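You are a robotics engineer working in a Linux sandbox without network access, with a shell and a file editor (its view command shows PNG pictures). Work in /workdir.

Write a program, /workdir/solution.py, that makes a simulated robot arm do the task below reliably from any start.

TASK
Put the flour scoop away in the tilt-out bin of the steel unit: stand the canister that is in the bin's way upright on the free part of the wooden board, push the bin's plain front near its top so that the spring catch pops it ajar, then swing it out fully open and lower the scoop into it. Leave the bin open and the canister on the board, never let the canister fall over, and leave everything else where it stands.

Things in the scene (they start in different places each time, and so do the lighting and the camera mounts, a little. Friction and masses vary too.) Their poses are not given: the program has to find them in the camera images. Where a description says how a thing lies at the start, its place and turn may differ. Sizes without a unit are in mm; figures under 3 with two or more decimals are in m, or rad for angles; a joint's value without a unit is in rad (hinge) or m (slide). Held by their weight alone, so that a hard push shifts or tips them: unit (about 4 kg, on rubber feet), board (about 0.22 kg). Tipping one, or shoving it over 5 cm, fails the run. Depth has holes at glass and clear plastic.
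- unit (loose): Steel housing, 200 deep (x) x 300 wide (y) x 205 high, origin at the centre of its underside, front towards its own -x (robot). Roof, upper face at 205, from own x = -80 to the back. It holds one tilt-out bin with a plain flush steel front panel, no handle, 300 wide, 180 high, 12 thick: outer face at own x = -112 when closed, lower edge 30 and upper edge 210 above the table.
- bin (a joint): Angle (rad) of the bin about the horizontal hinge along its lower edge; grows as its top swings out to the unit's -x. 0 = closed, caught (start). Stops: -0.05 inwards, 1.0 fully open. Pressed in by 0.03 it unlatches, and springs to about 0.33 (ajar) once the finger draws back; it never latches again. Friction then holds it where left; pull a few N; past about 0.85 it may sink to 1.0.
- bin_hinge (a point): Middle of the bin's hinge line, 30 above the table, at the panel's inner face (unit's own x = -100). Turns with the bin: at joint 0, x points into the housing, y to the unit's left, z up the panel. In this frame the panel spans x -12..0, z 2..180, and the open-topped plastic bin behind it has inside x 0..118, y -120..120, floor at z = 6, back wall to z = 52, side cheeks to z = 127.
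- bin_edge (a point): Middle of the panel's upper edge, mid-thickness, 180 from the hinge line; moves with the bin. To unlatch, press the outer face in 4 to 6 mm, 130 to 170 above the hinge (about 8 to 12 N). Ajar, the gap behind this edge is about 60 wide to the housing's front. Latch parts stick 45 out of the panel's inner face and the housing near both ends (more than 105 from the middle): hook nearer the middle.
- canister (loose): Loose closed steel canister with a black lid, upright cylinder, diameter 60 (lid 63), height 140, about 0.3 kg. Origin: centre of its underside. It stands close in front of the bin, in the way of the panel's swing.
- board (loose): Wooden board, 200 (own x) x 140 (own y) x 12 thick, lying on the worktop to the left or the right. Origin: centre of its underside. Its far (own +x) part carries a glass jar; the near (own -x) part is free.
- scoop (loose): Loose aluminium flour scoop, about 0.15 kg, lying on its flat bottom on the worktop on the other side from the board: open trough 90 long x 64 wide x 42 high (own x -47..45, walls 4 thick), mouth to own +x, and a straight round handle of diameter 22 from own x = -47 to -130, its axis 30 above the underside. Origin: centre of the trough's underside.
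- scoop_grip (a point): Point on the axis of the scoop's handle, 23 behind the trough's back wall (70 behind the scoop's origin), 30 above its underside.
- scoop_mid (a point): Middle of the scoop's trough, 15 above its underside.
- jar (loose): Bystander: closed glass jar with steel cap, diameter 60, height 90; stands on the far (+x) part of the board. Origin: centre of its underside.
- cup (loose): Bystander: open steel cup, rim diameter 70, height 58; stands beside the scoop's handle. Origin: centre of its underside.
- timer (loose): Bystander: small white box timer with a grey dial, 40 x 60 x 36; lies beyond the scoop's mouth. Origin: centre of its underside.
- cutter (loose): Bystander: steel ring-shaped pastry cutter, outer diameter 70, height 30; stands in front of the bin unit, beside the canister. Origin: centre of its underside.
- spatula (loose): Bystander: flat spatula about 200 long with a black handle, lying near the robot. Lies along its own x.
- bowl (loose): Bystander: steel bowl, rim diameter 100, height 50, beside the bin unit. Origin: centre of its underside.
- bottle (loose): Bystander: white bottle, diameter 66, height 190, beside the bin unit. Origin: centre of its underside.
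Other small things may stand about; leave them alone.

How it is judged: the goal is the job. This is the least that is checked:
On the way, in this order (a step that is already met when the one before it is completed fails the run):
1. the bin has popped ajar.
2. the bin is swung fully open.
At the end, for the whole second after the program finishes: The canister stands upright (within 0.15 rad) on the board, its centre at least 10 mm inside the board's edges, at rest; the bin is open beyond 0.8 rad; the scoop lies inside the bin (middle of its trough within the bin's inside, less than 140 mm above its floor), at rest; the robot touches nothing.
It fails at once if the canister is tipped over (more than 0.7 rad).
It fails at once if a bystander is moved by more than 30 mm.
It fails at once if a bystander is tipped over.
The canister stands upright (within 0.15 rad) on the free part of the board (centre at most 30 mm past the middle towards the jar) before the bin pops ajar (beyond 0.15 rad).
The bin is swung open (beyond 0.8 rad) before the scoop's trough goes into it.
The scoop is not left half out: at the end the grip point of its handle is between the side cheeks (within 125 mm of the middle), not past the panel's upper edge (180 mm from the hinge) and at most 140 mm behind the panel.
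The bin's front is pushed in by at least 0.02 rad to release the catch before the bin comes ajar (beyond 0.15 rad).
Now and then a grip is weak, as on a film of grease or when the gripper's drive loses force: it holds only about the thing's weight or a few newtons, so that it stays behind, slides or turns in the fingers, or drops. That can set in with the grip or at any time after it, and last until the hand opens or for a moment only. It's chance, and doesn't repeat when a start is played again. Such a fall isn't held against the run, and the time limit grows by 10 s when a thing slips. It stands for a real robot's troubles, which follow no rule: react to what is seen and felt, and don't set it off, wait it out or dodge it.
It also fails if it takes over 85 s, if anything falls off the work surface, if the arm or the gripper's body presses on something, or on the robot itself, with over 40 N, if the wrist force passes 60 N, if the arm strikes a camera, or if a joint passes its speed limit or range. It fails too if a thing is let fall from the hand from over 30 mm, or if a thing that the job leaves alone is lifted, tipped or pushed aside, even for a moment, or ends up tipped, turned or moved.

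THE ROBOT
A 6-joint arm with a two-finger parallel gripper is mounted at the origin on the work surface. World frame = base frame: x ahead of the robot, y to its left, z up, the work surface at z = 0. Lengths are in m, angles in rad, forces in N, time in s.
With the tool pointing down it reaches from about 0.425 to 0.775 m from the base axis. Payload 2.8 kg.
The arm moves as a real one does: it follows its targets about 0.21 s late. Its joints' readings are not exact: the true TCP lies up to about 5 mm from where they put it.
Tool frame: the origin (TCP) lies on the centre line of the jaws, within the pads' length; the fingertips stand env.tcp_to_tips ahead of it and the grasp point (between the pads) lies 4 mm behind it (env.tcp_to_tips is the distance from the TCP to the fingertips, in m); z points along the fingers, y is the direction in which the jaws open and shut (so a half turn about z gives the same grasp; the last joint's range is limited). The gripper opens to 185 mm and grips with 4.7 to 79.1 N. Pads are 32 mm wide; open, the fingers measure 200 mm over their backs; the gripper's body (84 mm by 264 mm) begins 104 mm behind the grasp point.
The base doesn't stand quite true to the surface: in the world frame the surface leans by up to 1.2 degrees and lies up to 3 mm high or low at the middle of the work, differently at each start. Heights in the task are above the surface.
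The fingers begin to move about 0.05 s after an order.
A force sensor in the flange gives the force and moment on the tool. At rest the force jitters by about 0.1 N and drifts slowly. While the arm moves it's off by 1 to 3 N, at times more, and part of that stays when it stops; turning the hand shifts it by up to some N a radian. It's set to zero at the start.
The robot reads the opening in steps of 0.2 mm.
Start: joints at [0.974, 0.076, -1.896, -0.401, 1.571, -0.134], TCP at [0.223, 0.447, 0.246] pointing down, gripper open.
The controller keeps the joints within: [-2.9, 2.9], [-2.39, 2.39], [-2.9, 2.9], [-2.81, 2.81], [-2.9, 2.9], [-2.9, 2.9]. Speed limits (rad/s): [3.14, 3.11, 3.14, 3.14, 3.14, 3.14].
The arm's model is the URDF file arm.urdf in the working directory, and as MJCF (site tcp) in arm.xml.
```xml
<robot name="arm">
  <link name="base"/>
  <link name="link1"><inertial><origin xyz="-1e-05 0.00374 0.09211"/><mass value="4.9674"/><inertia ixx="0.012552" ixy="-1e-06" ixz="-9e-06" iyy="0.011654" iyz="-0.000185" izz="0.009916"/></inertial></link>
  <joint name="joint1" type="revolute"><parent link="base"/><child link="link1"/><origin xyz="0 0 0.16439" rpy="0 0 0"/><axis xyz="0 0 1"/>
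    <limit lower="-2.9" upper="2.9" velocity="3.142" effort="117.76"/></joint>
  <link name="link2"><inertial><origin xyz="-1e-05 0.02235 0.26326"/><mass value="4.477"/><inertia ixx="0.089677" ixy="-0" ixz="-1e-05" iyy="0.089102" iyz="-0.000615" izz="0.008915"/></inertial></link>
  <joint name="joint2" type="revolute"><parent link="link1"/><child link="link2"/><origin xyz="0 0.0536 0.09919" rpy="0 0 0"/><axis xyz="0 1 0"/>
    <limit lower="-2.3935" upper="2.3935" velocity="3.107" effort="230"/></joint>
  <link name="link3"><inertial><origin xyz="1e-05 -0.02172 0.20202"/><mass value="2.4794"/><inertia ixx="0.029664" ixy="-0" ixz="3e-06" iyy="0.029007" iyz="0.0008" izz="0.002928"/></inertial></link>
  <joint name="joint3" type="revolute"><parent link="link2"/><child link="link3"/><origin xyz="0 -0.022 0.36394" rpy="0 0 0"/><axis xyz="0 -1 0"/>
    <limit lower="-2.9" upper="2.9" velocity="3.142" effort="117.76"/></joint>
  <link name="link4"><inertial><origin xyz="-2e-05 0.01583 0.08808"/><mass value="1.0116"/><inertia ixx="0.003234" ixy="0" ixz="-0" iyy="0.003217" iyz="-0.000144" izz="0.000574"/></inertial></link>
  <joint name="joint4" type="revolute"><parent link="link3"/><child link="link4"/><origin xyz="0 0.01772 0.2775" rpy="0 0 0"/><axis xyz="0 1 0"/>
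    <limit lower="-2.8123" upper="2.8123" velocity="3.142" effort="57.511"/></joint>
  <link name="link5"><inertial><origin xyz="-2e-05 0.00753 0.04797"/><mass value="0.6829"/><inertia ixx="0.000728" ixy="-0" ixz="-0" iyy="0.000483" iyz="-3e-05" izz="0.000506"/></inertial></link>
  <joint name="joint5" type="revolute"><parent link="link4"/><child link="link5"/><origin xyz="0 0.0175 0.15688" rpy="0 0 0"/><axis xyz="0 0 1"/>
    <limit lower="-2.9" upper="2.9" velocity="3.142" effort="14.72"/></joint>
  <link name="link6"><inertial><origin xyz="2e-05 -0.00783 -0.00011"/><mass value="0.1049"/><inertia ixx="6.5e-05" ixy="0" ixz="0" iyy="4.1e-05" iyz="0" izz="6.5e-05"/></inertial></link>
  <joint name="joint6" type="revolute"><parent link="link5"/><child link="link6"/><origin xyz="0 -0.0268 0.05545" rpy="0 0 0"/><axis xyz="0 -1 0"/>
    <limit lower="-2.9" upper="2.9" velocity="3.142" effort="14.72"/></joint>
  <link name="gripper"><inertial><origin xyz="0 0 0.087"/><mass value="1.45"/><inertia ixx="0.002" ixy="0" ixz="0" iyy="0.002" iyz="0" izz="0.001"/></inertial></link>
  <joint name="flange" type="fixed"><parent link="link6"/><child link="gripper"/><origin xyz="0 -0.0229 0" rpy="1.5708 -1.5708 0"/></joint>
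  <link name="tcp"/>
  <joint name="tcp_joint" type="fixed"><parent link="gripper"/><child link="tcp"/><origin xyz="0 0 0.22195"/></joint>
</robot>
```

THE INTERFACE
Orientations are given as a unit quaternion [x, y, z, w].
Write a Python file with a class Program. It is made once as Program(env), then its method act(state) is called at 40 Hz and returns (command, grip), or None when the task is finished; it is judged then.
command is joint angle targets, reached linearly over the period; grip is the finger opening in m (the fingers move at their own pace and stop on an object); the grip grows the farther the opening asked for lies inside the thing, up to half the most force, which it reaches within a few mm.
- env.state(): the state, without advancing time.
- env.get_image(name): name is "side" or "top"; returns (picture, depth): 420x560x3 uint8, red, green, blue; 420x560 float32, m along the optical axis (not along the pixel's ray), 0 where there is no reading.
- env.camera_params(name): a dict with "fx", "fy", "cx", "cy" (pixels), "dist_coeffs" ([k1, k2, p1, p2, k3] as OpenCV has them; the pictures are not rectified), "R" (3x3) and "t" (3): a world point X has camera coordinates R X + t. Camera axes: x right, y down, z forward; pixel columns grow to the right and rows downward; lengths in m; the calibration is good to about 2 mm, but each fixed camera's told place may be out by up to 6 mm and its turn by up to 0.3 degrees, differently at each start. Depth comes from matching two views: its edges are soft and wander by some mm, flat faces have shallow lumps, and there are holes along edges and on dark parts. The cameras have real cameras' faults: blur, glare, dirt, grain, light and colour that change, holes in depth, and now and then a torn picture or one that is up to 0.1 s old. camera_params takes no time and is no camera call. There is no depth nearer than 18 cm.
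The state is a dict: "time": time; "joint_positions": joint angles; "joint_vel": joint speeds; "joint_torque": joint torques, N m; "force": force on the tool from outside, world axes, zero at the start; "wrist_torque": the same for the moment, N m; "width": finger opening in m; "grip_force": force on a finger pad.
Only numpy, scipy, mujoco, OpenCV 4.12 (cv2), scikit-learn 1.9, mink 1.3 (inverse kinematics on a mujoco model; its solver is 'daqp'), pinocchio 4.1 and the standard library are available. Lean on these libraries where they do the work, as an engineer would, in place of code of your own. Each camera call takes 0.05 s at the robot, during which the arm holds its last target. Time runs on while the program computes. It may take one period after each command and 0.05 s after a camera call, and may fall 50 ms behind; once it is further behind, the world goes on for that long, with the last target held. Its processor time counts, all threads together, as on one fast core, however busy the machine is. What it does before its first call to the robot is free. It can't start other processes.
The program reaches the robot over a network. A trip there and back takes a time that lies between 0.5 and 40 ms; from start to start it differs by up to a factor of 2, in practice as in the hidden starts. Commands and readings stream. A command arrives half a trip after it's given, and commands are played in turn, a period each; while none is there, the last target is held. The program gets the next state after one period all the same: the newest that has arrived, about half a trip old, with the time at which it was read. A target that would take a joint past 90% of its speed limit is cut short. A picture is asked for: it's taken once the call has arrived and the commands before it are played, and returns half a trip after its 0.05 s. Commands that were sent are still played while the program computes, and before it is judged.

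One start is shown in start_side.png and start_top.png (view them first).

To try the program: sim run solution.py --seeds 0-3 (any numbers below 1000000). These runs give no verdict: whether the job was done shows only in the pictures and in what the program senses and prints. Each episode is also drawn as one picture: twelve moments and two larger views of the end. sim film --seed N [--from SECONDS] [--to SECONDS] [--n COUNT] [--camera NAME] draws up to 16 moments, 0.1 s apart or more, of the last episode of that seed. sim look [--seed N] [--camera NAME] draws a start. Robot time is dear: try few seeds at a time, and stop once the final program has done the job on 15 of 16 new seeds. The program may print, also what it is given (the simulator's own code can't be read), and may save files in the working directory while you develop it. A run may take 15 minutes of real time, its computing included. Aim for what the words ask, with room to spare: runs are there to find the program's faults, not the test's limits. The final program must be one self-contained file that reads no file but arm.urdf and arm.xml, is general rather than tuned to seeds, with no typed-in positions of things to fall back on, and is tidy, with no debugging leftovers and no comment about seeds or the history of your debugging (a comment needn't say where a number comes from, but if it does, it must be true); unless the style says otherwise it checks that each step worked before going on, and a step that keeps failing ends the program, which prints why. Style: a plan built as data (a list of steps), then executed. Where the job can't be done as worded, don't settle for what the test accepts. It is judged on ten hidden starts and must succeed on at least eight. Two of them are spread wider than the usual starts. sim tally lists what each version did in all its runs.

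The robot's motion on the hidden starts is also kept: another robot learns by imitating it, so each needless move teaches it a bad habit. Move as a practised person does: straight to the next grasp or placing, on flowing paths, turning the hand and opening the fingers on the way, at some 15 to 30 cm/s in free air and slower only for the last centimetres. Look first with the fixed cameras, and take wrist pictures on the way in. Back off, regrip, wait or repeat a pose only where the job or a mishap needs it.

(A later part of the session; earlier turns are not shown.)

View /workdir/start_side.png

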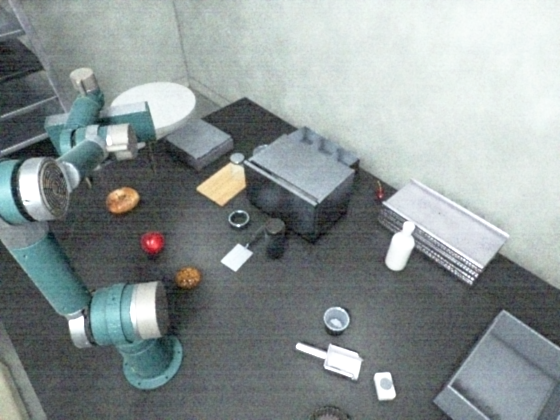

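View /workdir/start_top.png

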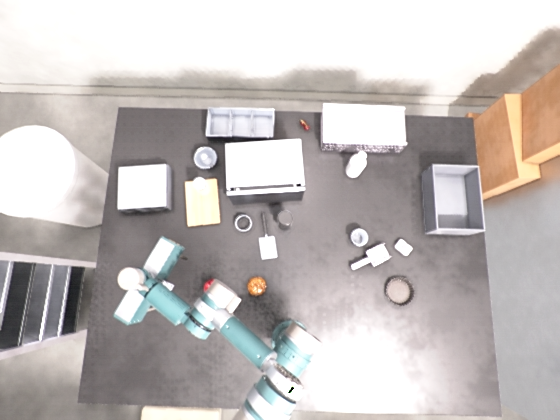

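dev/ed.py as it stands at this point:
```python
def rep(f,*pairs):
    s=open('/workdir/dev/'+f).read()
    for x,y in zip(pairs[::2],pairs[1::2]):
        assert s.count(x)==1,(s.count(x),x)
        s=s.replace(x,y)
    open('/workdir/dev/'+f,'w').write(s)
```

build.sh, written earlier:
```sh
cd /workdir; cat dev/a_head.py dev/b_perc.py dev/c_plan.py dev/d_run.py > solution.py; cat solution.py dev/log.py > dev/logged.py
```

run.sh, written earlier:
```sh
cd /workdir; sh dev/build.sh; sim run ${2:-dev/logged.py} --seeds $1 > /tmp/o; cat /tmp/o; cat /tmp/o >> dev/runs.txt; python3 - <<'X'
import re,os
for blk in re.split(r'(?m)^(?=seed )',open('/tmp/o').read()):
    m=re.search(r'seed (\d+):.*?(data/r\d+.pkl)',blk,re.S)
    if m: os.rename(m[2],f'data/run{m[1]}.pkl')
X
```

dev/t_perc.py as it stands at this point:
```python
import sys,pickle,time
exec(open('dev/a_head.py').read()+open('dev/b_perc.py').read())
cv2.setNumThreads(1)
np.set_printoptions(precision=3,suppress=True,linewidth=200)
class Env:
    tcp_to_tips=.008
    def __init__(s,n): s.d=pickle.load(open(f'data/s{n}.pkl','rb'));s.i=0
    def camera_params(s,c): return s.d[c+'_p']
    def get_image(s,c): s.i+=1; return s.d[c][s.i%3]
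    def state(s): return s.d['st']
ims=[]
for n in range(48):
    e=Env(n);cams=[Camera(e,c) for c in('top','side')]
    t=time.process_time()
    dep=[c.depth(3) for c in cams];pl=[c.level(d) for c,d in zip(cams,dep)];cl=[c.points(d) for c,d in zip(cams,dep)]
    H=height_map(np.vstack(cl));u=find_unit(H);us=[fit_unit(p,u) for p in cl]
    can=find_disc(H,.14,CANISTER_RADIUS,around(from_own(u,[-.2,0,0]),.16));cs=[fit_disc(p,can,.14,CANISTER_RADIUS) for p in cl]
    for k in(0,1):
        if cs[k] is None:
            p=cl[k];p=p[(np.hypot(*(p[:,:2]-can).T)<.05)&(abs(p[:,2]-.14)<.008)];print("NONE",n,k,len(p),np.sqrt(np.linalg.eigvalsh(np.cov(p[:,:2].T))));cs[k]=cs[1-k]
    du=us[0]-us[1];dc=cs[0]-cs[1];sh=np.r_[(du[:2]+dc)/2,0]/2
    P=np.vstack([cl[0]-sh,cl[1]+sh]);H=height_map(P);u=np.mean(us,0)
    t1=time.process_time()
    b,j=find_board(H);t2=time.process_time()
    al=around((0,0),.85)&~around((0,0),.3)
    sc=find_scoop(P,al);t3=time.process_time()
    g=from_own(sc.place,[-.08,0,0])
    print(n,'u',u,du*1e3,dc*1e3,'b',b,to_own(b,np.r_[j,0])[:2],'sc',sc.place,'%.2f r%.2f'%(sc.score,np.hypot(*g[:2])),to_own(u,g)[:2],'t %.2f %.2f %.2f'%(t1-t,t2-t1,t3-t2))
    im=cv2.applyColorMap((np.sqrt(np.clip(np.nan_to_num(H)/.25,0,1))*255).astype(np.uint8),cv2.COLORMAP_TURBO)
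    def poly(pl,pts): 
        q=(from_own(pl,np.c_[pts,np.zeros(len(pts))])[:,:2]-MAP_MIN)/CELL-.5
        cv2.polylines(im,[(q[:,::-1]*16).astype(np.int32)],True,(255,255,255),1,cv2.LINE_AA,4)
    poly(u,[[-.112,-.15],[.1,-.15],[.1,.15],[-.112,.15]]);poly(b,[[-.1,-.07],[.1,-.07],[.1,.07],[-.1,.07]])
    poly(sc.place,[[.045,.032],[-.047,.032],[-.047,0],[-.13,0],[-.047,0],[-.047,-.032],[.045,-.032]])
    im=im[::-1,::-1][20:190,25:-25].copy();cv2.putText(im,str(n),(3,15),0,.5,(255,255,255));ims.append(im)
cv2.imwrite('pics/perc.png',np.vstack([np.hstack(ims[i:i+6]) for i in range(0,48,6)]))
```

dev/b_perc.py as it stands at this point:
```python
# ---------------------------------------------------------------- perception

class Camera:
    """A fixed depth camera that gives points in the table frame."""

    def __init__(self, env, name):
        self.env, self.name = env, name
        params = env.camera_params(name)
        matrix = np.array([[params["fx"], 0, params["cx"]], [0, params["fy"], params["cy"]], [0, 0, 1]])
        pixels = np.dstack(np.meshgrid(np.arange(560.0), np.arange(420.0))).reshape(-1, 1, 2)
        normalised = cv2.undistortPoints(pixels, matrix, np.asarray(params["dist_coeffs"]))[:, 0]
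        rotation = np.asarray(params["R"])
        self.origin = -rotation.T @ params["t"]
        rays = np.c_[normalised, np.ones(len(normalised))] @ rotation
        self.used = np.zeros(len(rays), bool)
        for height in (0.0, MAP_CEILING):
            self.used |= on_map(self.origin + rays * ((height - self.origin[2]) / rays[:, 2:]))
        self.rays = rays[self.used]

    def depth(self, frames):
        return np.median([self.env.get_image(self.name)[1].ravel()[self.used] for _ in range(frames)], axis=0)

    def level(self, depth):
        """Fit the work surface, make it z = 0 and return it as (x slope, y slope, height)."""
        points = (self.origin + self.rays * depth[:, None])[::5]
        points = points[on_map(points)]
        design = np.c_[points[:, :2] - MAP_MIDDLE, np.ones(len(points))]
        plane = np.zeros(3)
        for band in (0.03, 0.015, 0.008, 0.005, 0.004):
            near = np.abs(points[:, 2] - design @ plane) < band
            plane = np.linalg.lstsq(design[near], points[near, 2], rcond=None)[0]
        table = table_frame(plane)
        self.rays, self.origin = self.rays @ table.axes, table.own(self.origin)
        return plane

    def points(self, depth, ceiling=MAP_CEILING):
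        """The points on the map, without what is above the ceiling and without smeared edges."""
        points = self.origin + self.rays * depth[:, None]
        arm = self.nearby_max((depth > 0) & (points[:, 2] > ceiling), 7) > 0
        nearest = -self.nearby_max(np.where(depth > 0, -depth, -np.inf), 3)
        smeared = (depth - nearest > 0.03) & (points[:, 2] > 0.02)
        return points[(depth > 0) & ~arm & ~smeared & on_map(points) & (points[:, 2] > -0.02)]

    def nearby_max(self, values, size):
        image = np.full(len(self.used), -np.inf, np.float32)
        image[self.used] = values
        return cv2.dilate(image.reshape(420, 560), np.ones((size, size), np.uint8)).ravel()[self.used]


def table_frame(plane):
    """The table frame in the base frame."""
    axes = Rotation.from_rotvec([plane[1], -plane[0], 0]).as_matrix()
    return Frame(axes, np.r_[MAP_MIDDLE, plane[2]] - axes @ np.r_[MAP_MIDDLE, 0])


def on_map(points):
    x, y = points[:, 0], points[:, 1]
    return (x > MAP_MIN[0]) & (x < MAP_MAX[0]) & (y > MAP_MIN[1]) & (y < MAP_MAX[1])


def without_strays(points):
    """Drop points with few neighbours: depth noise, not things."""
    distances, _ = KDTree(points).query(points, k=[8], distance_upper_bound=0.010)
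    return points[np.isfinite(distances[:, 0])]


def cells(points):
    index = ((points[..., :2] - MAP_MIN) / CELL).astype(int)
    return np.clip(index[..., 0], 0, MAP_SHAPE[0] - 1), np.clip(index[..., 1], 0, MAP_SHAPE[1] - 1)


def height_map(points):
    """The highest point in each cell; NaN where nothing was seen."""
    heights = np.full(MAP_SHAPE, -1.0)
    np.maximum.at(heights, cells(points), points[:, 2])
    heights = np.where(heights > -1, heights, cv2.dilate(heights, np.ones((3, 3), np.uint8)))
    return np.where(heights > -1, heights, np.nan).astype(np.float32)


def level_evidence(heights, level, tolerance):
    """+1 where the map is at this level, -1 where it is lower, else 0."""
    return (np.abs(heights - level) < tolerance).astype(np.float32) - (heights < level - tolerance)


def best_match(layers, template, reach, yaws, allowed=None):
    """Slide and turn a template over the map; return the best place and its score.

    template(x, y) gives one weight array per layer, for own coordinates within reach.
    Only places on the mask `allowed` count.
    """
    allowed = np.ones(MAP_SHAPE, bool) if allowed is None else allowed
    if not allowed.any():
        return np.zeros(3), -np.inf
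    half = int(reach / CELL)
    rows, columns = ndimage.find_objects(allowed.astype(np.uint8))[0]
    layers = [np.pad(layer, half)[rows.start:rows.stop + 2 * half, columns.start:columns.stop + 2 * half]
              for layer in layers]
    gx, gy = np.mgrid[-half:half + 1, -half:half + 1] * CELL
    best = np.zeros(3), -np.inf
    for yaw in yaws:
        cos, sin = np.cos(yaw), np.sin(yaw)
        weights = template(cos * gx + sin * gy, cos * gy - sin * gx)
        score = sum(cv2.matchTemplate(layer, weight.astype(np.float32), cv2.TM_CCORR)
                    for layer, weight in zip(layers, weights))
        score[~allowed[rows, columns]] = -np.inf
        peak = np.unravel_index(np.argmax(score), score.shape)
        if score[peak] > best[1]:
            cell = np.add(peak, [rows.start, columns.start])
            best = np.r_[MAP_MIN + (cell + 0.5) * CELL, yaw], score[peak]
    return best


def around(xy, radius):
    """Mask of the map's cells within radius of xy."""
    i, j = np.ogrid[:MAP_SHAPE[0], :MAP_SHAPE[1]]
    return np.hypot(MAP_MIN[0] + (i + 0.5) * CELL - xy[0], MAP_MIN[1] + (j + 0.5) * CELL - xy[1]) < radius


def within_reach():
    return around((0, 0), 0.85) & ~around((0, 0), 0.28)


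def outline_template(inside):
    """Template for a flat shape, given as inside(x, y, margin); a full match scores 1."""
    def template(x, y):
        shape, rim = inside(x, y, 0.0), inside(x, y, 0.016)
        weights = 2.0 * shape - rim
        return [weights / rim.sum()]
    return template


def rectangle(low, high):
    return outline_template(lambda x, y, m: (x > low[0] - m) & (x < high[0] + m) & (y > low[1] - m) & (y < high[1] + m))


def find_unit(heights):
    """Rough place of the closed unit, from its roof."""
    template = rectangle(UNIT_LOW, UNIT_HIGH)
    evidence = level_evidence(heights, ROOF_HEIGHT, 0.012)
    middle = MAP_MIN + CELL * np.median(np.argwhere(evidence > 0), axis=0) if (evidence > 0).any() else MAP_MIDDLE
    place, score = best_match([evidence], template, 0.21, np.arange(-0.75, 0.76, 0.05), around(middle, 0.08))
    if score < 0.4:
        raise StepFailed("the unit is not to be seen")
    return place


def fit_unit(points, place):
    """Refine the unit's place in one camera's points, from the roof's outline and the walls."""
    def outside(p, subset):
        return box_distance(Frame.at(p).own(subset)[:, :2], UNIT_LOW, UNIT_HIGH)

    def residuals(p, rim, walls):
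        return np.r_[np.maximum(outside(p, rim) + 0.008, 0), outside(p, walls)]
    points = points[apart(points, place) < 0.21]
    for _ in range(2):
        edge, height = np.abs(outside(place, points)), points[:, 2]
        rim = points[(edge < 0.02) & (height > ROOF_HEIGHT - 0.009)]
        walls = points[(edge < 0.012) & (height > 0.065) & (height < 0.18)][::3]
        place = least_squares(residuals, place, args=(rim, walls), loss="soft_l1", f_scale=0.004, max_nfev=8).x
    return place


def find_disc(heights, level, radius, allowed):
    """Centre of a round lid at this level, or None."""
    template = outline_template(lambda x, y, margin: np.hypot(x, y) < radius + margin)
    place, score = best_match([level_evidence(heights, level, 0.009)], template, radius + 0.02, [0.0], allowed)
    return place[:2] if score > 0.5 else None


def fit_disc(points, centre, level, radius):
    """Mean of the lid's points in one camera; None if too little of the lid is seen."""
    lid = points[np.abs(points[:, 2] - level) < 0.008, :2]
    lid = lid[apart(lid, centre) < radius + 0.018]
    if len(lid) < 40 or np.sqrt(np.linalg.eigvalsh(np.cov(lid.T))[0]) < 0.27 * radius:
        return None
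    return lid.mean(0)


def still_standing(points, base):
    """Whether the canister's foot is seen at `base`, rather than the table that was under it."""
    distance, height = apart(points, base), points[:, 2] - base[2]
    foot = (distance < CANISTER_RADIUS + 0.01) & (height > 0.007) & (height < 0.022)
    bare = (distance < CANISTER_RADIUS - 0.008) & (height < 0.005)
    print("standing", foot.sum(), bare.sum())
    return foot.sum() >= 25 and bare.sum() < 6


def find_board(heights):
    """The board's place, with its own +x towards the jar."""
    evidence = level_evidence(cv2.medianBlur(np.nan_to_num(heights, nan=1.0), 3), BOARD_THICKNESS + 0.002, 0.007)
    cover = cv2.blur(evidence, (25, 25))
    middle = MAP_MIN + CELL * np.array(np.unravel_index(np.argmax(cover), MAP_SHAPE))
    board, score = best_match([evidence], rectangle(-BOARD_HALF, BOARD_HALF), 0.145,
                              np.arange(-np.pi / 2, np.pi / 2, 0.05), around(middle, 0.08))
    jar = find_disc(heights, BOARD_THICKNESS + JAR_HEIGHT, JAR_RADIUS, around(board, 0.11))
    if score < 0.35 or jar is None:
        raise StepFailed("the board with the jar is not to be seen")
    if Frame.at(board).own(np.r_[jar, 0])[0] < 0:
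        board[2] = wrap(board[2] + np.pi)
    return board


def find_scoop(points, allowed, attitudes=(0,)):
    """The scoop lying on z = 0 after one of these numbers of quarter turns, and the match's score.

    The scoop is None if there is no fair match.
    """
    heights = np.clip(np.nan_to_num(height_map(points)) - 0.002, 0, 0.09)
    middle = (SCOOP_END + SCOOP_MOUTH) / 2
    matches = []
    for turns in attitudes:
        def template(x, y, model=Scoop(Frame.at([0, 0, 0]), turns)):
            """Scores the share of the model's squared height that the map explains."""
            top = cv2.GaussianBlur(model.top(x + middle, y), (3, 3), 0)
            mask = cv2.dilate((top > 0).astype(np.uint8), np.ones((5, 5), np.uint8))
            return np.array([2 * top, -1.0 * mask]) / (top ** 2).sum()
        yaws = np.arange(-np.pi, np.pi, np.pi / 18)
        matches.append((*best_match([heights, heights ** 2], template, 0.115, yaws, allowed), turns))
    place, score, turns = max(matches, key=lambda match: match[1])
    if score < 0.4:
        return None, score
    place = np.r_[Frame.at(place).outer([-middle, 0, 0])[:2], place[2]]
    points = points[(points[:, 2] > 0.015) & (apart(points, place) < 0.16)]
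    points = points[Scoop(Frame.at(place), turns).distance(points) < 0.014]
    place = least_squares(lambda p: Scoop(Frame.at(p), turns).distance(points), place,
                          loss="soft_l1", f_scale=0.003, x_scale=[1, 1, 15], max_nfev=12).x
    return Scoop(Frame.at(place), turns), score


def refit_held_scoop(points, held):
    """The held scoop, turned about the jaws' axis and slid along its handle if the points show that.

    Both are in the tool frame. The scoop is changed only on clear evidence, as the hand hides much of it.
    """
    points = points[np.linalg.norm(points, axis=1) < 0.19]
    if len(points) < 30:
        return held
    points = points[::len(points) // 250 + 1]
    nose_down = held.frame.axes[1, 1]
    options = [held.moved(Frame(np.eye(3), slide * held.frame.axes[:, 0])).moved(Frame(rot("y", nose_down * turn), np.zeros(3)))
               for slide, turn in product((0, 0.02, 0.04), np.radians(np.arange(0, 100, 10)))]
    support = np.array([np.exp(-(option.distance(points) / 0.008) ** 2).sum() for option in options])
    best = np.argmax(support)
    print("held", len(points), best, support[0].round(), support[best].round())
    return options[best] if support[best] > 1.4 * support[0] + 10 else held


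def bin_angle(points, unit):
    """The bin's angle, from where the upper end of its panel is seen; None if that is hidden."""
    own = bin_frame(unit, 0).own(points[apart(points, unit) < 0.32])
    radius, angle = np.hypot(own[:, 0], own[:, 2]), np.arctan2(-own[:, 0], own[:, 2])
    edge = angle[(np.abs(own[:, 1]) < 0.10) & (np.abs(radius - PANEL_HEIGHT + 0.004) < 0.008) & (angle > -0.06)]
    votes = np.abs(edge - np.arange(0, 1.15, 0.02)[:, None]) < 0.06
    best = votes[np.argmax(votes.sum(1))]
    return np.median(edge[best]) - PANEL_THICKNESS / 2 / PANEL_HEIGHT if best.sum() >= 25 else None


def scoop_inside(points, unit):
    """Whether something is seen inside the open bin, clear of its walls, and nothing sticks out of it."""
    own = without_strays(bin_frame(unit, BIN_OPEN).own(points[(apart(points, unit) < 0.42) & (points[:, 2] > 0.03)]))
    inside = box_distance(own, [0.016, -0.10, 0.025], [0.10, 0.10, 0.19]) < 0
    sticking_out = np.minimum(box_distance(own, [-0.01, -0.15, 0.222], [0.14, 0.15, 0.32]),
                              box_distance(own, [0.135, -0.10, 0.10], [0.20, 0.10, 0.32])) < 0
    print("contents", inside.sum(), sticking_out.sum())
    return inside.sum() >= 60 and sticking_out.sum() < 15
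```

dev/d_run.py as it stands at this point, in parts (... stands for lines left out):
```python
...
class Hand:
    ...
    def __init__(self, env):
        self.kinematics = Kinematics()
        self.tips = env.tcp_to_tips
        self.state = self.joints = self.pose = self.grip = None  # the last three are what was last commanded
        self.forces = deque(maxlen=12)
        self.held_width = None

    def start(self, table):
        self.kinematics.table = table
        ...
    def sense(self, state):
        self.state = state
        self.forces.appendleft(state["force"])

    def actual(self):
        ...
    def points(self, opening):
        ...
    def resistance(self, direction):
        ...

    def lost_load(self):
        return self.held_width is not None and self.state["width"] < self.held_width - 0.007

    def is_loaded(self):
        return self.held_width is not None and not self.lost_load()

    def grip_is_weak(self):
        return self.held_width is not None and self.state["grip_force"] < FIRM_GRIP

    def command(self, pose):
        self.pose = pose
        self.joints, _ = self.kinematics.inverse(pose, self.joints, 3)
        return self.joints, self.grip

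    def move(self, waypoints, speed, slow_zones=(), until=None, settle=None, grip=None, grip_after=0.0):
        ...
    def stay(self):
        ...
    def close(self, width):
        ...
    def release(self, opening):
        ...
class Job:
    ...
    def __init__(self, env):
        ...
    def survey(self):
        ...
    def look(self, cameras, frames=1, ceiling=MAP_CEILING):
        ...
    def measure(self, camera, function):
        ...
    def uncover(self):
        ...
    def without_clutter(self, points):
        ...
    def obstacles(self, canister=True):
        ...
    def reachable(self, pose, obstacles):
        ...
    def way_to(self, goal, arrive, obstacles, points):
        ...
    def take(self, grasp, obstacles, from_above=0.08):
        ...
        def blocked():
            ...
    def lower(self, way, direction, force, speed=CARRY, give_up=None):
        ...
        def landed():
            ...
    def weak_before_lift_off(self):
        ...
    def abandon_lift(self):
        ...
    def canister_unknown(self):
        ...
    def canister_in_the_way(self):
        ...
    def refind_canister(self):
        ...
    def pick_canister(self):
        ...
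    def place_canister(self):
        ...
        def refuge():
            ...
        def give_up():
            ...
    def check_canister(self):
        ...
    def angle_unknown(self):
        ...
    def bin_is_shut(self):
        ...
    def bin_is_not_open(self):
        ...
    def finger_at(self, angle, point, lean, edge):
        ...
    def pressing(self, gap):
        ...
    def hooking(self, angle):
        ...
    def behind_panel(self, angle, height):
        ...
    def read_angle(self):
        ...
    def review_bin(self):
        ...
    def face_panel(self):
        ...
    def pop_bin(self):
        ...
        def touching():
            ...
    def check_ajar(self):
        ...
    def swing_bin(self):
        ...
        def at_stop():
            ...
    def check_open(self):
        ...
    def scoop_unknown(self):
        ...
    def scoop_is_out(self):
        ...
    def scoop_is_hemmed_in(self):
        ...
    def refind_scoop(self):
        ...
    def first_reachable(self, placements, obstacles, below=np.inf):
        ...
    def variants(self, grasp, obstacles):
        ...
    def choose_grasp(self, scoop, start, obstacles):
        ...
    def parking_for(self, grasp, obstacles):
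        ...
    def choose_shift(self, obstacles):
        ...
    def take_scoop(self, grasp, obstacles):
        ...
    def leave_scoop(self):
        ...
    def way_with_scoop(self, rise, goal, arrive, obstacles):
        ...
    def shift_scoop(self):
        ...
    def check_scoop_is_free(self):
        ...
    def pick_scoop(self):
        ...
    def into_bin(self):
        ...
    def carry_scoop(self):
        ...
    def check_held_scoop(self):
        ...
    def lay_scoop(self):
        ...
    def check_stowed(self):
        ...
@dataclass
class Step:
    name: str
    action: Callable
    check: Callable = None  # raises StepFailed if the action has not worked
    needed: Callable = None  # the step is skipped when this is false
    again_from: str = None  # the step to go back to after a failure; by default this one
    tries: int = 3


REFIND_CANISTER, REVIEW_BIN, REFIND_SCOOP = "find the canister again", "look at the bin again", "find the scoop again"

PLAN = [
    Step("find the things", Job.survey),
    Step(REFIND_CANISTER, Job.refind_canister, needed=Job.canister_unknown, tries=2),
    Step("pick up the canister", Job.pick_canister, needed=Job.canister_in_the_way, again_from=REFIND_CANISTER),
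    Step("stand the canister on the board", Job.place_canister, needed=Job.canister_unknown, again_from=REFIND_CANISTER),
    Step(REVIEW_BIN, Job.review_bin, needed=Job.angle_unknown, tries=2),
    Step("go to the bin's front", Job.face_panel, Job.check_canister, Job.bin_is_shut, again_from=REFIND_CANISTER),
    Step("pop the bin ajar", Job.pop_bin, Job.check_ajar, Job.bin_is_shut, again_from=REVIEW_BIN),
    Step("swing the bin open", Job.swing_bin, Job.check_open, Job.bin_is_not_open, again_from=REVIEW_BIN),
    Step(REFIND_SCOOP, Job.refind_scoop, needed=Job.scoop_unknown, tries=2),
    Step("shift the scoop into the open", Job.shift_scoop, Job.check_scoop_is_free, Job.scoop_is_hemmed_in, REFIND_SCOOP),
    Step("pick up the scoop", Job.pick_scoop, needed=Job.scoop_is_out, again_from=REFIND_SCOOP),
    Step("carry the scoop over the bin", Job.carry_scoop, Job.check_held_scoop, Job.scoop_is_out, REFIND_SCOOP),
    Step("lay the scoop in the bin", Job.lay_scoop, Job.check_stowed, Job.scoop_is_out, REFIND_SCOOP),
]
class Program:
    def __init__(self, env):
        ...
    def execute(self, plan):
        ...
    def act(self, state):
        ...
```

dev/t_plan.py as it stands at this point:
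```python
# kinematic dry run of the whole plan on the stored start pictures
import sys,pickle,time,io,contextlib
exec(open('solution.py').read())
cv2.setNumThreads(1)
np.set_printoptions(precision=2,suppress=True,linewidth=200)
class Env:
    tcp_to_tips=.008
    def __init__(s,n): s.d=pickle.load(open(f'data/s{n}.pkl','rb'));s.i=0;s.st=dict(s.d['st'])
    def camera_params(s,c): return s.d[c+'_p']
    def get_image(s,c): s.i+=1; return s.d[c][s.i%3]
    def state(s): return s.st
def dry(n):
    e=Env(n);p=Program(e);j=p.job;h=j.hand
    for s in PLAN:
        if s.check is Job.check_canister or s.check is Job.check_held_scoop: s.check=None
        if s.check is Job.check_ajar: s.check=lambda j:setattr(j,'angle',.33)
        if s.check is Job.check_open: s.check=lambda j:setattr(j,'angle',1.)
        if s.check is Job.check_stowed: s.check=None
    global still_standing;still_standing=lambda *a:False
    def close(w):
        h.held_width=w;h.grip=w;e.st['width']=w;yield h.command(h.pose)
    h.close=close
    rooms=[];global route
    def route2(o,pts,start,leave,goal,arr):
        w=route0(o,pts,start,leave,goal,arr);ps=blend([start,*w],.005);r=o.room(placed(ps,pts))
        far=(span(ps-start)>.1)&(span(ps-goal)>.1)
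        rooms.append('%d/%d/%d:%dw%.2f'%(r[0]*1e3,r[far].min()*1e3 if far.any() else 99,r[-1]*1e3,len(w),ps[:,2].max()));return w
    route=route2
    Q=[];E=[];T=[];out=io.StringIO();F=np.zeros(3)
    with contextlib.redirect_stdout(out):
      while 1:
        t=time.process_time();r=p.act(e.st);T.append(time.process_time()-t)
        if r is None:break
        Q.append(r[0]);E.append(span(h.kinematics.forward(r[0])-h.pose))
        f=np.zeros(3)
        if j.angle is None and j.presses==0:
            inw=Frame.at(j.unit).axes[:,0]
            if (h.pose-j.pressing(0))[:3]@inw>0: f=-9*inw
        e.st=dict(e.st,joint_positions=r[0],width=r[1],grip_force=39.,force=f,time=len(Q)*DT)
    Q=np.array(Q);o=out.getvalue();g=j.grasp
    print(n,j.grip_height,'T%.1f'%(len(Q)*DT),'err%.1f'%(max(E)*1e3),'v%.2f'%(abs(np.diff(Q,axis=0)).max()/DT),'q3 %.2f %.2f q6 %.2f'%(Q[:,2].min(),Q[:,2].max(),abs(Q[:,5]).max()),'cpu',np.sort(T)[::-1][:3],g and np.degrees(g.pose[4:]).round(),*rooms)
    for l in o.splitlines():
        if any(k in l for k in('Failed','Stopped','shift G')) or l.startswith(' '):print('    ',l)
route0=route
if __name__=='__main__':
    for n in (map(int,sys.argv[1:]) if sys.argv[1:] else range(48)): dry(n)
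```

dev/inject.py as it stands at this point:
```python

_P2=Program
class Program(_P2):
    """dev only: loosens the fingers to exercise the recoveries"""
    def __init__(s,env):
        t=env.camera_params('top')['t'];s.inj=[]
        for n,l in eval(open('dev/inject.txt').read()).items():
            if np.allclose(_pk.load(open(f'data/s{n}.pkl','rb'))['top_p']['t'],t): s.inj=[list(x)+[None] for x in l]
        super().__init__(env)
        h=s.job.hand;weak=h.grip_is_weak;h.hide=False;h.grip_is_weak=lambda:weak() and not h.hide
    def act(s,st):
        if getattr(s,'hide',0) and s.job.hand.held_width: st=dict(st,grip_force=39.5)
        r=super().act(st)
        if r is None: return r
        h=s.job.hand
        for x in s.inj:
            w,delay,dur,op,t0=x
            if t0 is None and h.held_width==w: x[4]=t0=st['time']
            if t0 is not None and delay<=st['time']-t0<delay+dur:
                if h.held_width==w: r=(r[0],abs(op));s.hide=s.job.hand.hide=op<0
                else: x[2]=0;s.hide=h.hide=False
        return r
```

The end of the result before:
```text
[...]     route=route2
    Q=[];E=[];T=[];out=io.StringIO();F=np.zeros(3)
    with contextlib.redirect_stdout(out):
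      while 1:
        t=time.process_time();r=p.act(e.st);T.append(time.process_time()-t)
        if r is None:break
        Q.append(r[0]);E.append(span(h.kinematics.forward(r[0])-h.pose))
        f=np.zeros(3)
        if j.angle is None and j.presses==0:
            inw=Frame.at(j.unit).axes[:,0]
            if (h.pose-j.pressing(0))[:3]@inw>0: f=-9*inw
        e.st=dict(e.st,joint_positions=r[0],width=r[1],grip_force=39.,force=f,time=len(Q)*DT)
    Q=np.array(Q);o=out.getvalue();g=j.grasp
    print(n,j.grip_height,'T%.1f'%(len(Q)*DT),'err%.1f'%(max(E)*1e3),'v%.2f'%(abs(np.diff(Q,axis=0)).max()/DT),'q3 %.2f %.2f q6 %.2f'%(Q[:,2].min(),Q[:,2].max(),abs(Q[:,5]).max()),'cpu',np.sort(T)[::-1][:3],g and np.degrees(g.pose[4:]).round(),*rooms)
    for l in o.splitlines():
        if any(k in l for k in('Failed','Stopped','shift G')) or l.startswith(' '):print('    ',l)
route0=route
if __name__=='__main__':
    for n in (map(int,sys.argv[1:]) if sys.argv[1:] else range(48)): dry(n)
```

```bash
cd /workdir && sed -n 150,425p dev/d_run.py
```

```text
        self.clutter = np.vstack([without_strays(points[~modelled]), Frame.at(self.board).outer(board)])
        yield from ()

    def look(self, cameras, frames=1, ceiling=MAP_CEILING):
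        """Points from these cameras, without those on the gripper."""
        points = np.vstack([camera.points(camera.depth(frames), ceiling) for camera in cameras])
        self.hand.state = self.env.state()
        near = np.flatnonzero((apart(points, self.hand.pose) < 0.25) & (points[:, 2] > 0.02))
        own = Frame.of_hand(self.hand.actual()).own(points[near])
        fingers = [PAD_HALF_WIDTH, self.hand.state["width"] / 2 + FINGER_THICKNESS]
        gap = np.minimum(box_distance(own, [*-BODY_HALF, -0.3], [*BODY_HALF, -BODY_BEHIND_TCP]),
                         box_distance(own, [*-np.array(fingers), -0.3], [*fingers, self.hand.tips]))
        return np.delete(points, near[gap < 0.012], axis=0)

    def measure(self, camera, function):
        """function(points) in a glance from this camera or, while that gives None, in longer looks from both."""
        for cameras, frames in (([camera], 1), ([self.top, self.side], 1), ([self.top, self.side], 3)):
            result = function(self.look(cameras, frames))
            if result is not None:
                return result
        return None

    def uncover(self):
        """After a mishap: take the empty hand up and aside, so that the cameras see what was under it."""
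        hand = self.hand
        hand.held_width = None
        hand.pose = shifted(hand.pose, max(hand.actual()[2] - hand.pose[2], 0) * UP)
        azimuth = np.arctan2(hand.pose[1], hand.pose[0])
        turn = 0.8 if azimuth < 0.25 else -0.9
        aside = np.r_[0.5 * np.cos(azimuth + turn), 0.5 * np.sin(azimuth + turn), 0.33, hand.pose[3] + turn, 0, 0]
        way = route(self.obstacles(canister=self.canister is not None), hand.points(hand.grip), hand.pose,
                    np.clip(0.28 - hand.pose[2], 0.04, 0.16) * UP, aside, np.zeros(3))
        yield from hand.move(way, FAST, settle=0.02, grip=max(hand.state["width"] + 0.012, hand.grip))

    def without_clutter(self, points):
        """The points, with those on what stood about at the start flattened to the table."""
        distance, _ = KDTree(self.clutter).query(points, distance_upper_bound=0.008)
        return np.where(np.isfinite(distance)[:, None], points * [1, 1, 0], points)

    def obstacles(self, canister=True):
        parts = [self.clutter, unit_points(self.unit, BIN_OPEN if self.angle is None else self.angle)]
        if canister:
            parts.append(disc_points(self.canister + CANISTER_HEIGHT * UP, CANISTER_RADIUS))
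        return Obstacles(np.vstack(parts))

    # ---- picking and placing

    def reachable(self, pose, obstacles):
        pose = self.hand.kinematics.reachable(pose, obstacles)
        if pose is None:
            raise StepFailed("it is out of reach")
        return pose

    def way_to(self, goal, arrive, obstacles, points):
        """A route for the empty hand, which first rises clear of whatever it has been at."""
        hand = self.hand
        leave = UP * np.clip(0.21 - hand.pose[2], 0, 0.09 if self.angle else 0.15)
        if apart(hand.pose, bin_frame(self.unit, BIN_OPEN).outer([0, 0, HOOK_RADIUS])) < 0.03 and hand.pose[2] < 0.14:
            leave = 0.07 * Frame.at(self.unit).axes @ [0.25, 0, 1]  # off the sloping panel
        return route(obstacles, points, hand.pose, leave, goal, arrive)

    def take(self, grasp, obstacles, from_above=0.08):
        """Go to the grasp, setting the fingers on the way, and close them."""
        hand = self.hand
        step = np.abs(grasp.pose - hand.pose)
        if (step[:4] < [0.035, 0.035, 0.06, 0.15]).all() and abs(hand.grip - grasp.opening) < 0.011:
            way, grip_after = [grasp.pose], 0.0  # the open fingers are round it already
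        else:
            way, grip_after = self.way_to(grasp.pose, from_above * UP, obstacles, hand.points(grasp.opening)), 0.05

        def blocked():
            return span(hand.pose - grasp.pose) < 0.06 and hand.resistance(-UP) > 7
        if (yield from hand.move(way, FAST, [(0.03, NEAR)], blocked, 0.004, grasp.opening, grip_after)):
            hand.stay()
            raise StepFailed("the fingers came down on something")
        yield from hand.close(grasp.width)
        self.grasp = grasp

    def lower(self, way, direction, force, speed=CARRY, give_up=None):
        """Follow the way until the load is felt to rest, if need be a little past its end.

        Returns False if give_up() cut the way short.
        """
        hand, goal = self.hand, way[-1]

        def landed():
            if apart(hand.pose, goal) > 0.03:
                return False
            short = (goal - hand.actual())[:3] @ direction
            return short < 0.05 and hand.resistance(direction) > (force if short < 0.008 else force + 2.5)
        stopped = yield from hand.move([*way[:-1], shifted(goal, 0.014 * direction)], speed, [(0.05, NEAR), (0.020, FEEL)],
                                       lambda: landed() or (give_up and give_up()), settle=0.002)
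        if stopped and not landed():
            return False
        print("landed", stopped, (hand.actual() - goal)[:3] @ direction)
        hand.stay()
        return True

    def weak_before_lift_off(self):
        return self.hand.grip_is_weak() and span(self.hand.actual() - self.grasp.pose) < 0.005

    def abandon_lift(self):
        """Let go of a thing that has not yet risen, and keep the open fingers round it."""
        self.hand.pose = self.grasp.pose
        yield from self.hand.release(self.grasp.opening)
        raise StepFailed("the grip was weak")

    # ---- the canister

    def canister_unknown(self):
        return self.canister is None

    def canister_in_the_way(self):
        x, y, _ = Frame.at(self.board).own(self.canister)
        return not (-0.075 < x < 0.015 and abs(y) < 0.045)

    def refind_canister(self):
        yield from self.uncover()
        points = self.without_clutter(self.look([self.top, self.side], 3))
        heights, anywhere = height_map(points), within_reach()
        for support in (BOARD_THICKNESS / 2, BOARD_THICKNESS, 0.0):
            lid = find_disc(heights, CANISTER_HEIGHT + support, CANISTER_RADIUS, anywhere)
            if lid is not None:
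                top = points[(apart(points, lid) < 0.02) & (points[:, 2] > 0.12), 2]
                self.canister = np.r_[lid, max(np.median(top) - CANISTER_HEIGHT, 0)]
                return
        raise StepFailed("the canister is not standing anywhere in view")

    def pick_canister(self):
        """Take the canister low down: carried low, it then stays between the fingers if it slides to the table."""
        obstacles = self.obstacles()
        spot = Frame.at(self.board).outer([CANISTER_SPOT, 0, BOARD_THICKNESS])
        for self.grip_height in CANISTER_GRIP_HEIGHTS:
            poses = np.array([np.r_[base + self.grip_height * UP, self.unit[2], 0, 0] for base in (self.canister, spot)])
            if obstacles.room(placed(poses, BODY_POINTS)).min() >= 0.016:
                break
        grasp, self.placement = [self.reachable(pose, obstacles) for pose in poses]
        self.canister = None
        yield from self.take(Grasp(grasp, 0.060, 0.100), obstacles, 0.22 - grasp[2])

    def place_canister(self):
        """Carry the canister to the board; if the grip fails over free table, set it down there."""
        hand, obstacles = self.hand, self.obstacles(canister=False)
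        held, start, goal = self.grip_height * UP, self.grasp.pose, self.placement
        base = disc_points(held, CANISTER_RADIUS)
        way = route(obstacles, np.vstack([hand.points(self.grasp.width), base]), hand.pose, CANISTER_LIFT * UP,
                    goal, (CANISTER_LIFT - BOARD_THICKNESS) * UP)
        stayed_behind = None

        def refuge():
            if apart(hand.pose, start) < 0.004:
                return start
            below = np.r_[hand.pose[:2], self.grip_height, hand.pose[3:]]
            return below if stayed_behind or obstacles.room(placed(below, base)) >= 0.008 else None

        def give_up():
            nonlocal stayed_behind
            if stayed_behind is None and hand.actual()[2] > start[2] + 0.03:
                stayed_behind = still_standing(self.look([self.side]), start[:3] - held)
            return stayed_behind or (hand.grip_is_weak() and refuge() is not None)
        arrived = yield from self.lower(way, -UP, 2.5, give_up=give_up)
        if not arrived:
            goal = refuge()
            if self.weak_before_lift_off():
                self.canister = start[:3] - held
                yield from self.abandon_lift()
            yield from self.lower([goal], -UP, 2.5, speed=0.05)
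        self.canister = goal[:3] - held
        yield from hand.release(0.090)
        if not arrived:
            raise StepFailed("the grip did not hold on the way")

    def check_canister(self):
        lid = self.measure(self.top, lambda points: find_disc(
            height_map(points[apart(points, self.board) < 0.2]), BOARD_THICKNESS + CANISTER_HEIGHT, CANISTER_RADIUS,
            around(self.board, 0.12)))
        self.canister = None if lid is None else np.r_[lid, BOARD_THICKNESS]
        if lid is None or self.canister_in_the_way():
            raise StepFailed("the canister is not standing on the free part of the board")

    # ---- the bin

    def angle_unknown(self):
        return self.angle is None

    def bin_is_shut(self):
        return self.angle < 0.15

    def bin_is_not_open(self):
        return self.angle < BIN_OPEN

    def finger_at(self, angle, point, lean, edge):
        """The pose that puts the fingertips' front (+1) or rear (-1) edge at this point of the bin."""
        pose = np.r_[0, 0, 0, self.unit[2], 0, lean]
        tip = hand_rotation(pose) @ [edge * PAD_HALF_WIDTH, 0, self.hand.tips]
        return shifted(pose, bin_frame(self.unit, angle).outer(point) - tip)

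    def pressing(self, gap):
        return self.finger_at(0, [-PANEL_THICKNESS - gap, 0, PRESS_HEIGHT], PRESS_LEAN, 1)

    def hooking(self, angle):
        return self.finger_at(angle, [0, 0, HOOK_RADIUS], 0, -1)

    def behind_panel(self, angle, height):
        """The hand over, or in, the gap between the panel and the roof."""
        x = min(Frame.at(self.unit).own(self.hooking(angle)[:3])[0] + 0.014, -0.108)
        return np.r_[Frame.at(self.unit).outer([x, 0, height]), self.unit[2], 0, 0]

    def read_angle(self):
        angle = self.measure(self.side, lambda points: bin_angle(points, self.unit))
        print("angle", angle)
        self.angle = BIN_OPEN if angle is not None and angle > BIN_OPEN - 0.1 else angle
        if angle is None:
            raise StepFailed("the bin's panel is not to be seen")

    def review_bin(self):
        yield from self.uncover()
        self.read_angle()

    def face_panel(self):
        outwards = -Frame.at(self.unit).axes[:, 0]
        way = self.way_to(self.pressing(0.012), 0.055 * outwards, self.obstacles(), self.hand.points(self.hand.grip))
        yield from self.hand.move(way, FAST, grip=0.0, grip_after=0.11)

    def pop_bin(self):
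        hand, inwards = self.hand, Frame.at(self.unit).axes[:, 0]
        self.angle = None

        def touching():
            return hand.resistance(inwards) > 3.5 and span(hand.actual() - hand.pose) < 0.012
        if not (yield from hand.move([self.pressing(-0.02)], FEEL, until=touching, settle=0.002)):
            raise StepFailed("the fingers did not meet the panel")
        contact, free = hand.actual(), np.mean(list(hand.forces)[-5:], axis=0)
        print("panel", (contact - self.pressing(0))[:3] @ inwards)
        self.unit[:2] += ((contact - self.pressing(0))[:3] @ inwards) * inwards[:2]
        depth = PRESS_DEPTH + 0.001 * self.presses
        self.presses += 1
        hand.pose = shifted(hand.pose, (depth - (hand.pose - contact)[:3] @ inwards) * inwards)
        for _ in range(30):
            if (free - hand.forces[0]) @ inwards > 16 or (hand.actual() - contact)[:3] @ inwards > depth - 0.001:
                break
            yield hand.command(hand.pose)
        over = self.behind_panel(BIN_AJAR, 0.24)
        back = np.r_[contact[:3] - 0.07 * inwards + 0.005 * UP, self.unit[2], 0, PRESS_LEAN / 2]
        yield from hand.move([back, np.r_[back[:2], 0.245, back[3:]], over], CARRY)

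    def check_ajar(self):
        self.read_angle()
        if self.bin_is_shut():
            raise StepFailed("the catch has not let go")

    def swing_bin(self):
        hand, angle = self.hand, min(self.angle, BIN_OPEN - 0.15)
        entry = self.behind_panel(angle, self.hooking(angle)[2])
        way = [entry]
        if apart(hand.pose, entry) > 0.02 or hand.pose[2] < entry[2] + 0.02:
            way = self.way_to(entry, 0.07 * UP, self.obstacles(), hand.points(0.0))
        arc = [self.hooking(a) for a in np.linspace(angle + 0.06, BIN_OPEN + 0.04, 7)]
        slow_zones = [(HOOK_RADIUS * (BIN_OPEN + 0.10 - angle), 0.12), (0.011, 0.8 * FEEL)]
        onwards = -bin_frame(self.unit, BIN_OPEN).axes[:, 0]

        def at_stop():
            near_end = span(hand.actual() - self.hooking(BIN_OPEN)) < 0.012
            return hand.resistance(onwards) > (3 if near_end else 15)
        self.angle = None
        stopped = yield from hand.move([*way, *arc], FAST, slow_zones, at_stop, settle=0.002, grip=0.0)
        print("stop", stopped, (hand.actual() - self.hooking(BIN_OPEN))[:3] @ onwards)
        yield hand.command(shifted(hand.actual(), -0.002 * onwards))

    def check_open(self):
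        self.read_angle()
        if self.bin_is_not_open():
            raise StepFailed("the bin is not fully open")

    # ---- the scoop
```

```bash
cd /workdir && cp dev/d_run.py dev/d_run.bak && python3 - <<'X'
import sys,re;sys.path.insert(0,'dev')
from ed import rep
s=open('dev/b_perc.py').read()
a=s.index('def still_standing');b=s.index('def find_board')
open('dev/b_perc.py','w').write(s[:a]+s[b:])
s=open('dev/d_run.py').read()
a=s.index('    def place_canister');b=s.index('    def check_canister')
s=s[:a]+'''    def place_canister(self):
        """Carry the canister to the board; if the grip fails on the way, set it down at the first free place."""
        hand, obstacles = self.hand, self.obstacles(canister=False)
        held, start, goal = self.grip_height * UP, self.grasp.pose, self.placement
        base = disc_points(held, CANISTER_RADIUS)
        way = route(obstacles, np.vstack([hand.points(self.grasp.width), base]), hand.pose, CANISTER_LIFT * UP,
                    goal, (CANISTER_LIFT - BOARD_THICKNESS) * UP)

        def refuge():
            if apart(hand.pose, start) < 0.004:
                return start
            if apart(hand.pose, goal) < 0.02:
                return goal
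            below = np.r_[hand.pose[:2], self.grip_height, hand.pose[3:]]
            return below if obstacles.room(placed(below, base)) >= 0.008 else None
        end = goal
        if not (yield from self.lower(way, -UP, 2.5, give_up=lambda: hand.grip_has_failed and refuge() is not None)):
            end = refuge()
            if self.weak_before_lift_off():
                self.canister = start[:3] - held
                yield from self.abandon_lift()
            # It may have slid in the fingers, and so touch down at any height.
            yield from self.lower([end], -UP, 2.5, speed=1.5 * FEEL, feel_from=np.inf)
        self.canister = end[:3] - held
        yield from hand.release(0.090)
        if end is not goal:
            raise StepFailed("the grip did not hold on the way")

'''+s[b:]
open('dev/d_run.py','w').write(s)
rep('d_run.py',
'''    def grip_is_weak(self):
        return self.held_width is not None and self.state["grip_force"] < FIRM_GRIP

''','',
'''        self.held_width = None

    def start(''','''        self.held_width = None
        self.grip_has_failed = False  # at any time since the fingers closed

    def start(''',
'''        self.forces.appendleft(state["force"])
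''','''        self.forces.appendleft(state["force"])
        self.grip_has_failed = self.held_width is not None and (self.grip_has_failed or state["grip_force"] < FIRM_GRIP)
''',
'self.hand.grip_is_weak() and span','self.hand.grip_has_failed and span',
'speed=CARRY, give_up=None):','speed=CARRY, feel_from=0.05, give_up=None):',
'short < 0.05 and hand','short < feel_from and hand',
'''    tries: int = 3''','''    tries: int = 4''')
X
sed -i 's/    global still_standing;still_standing=lambda \*a:False//' dev/t_plan.py
sed -i '/h=s.job.hand;weak=/d' dev/inject.py
sed -i 's/s.hide=s.job.hand.hide=op<0/s.hide=op<0/; s/s.hide=h.hide=False/s.hide=False/' dev/inject.py
echo '{9:[(0.060,0.9,0.35,0.062)], 24:[(0.060,1.5,0.06,0.0605),(0.022,1.2,0.10,0.0219)]}' > dev/inject.txt
sh dev/build.sh; cat dev/logged.py dev/inject.py > dev/x.py; sh dev/run.sh 9,24 dev/x.py; grep -n "held_width" dev/d_run.py
```

```text
seed 9: ran (29.41 s, 0.38 s of it while the program computed)
  peaks (forces smoothed over 0.04 s; joint_speed as a share of its limit): {'wrist_N': 15.83, 'joint_speed': 0.46}
  printed:
    0.05 find the things
    0.05 pick up the canister
    4.58 stand the canister on the board
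    landed True -0.06186742102657444
    Failed to stand the canister on the board: the grip did not hold on the way. Trying again.
    6.16 pick up the canister
    8.53 stand the canister on the board
    landed True -0.00024981903048343357
    11.98 go to the bin's front
    14.75 pop the bin ajar
    panel 0.003964032014851842
    angle 0.354616031036075
    17.52 swing the bin open
    stop True -0.0011292776112345683
    angle 0.9860566739057467
    19.53 pick up the scoop
    grasp Grasp(pose=array([ 0.4023, -0.334 ,  0.0272, -0.3719,  0.    ,  0.384 ]), width=0.022, opening=0.05, cost=np.float64(0.0)) [ 0.4599  0.0005  0.1274 -0.1039  0.     -0.1868]
    22.76 carry the scoop over the bin
    held 183 1 156.0 158.0
    25.20 lay the scoop in the bin
    landed True -0.0004763180740437472
    contents 236 0
    Done: the canister is on the board and the scoop lies in the open bin.
    data/r1799223101280961120.pkl
seed 24: ran (24.77 s, 0.43 s of it while the program computed)
  peaks (forces smoothed over 0.04 s; joint_speed as a share of its limit): {'wrist_N': 12.92, 'joint_speed': 0.36}
  printed:
    0.06 find the things
    0.06 pick up the canister
    4.51 stand the canister on the board
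    landed True -0.0019027743390104823
    7.31 go to the bin's front
    9.59 pop the bin ajar
    panel 0.0038140875267532164
    angle 0.35472707584221835
    12.38 swing the bin open
    stop True -0.0015519109294481132
    angle 0.9909412352917063
    14.37 pick up the scoop
    grasp Grasp(pose=array([0.6174, 0.2789, 0.0272, 1.9721, 0.    , 0.384 ]), width=0.022, opening=0.05, cost=np.float64(0.0)) [ 0.4742 -0.0493  0.1274  0.0087  0.     -0.1868]
    18.13 carry the scoop over the bin
    held 167 2 87.0 116.0
    21.25 lay the scoop in the bin
    landed True -0.036048506494261855
    contents 278 0
    Done: the canister is on the board and the scoop lies in the open bin.
    data/r1799223101280948460.pkl
seed 9 drawn, picture: /workdir/pics/film_69_9.png
seed 24 drawn, picture: /workdir/pics/film_69_24.png
2 run
11:        self.held_width = None
22:        self.grip_has_failed = self.held_width is not None and (self.grip_has_failed or state["grip_force"] < FIRM_GRIP)
35:        return self.held_width is not None and self.state["width"] < self.held_width - 0.007
38:        return self.held_width is not None and not self.lost_load()
84:        self.held_width = width
87:        self.held_width, self.grip = None, opening
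174:        hand.held_width = None
```

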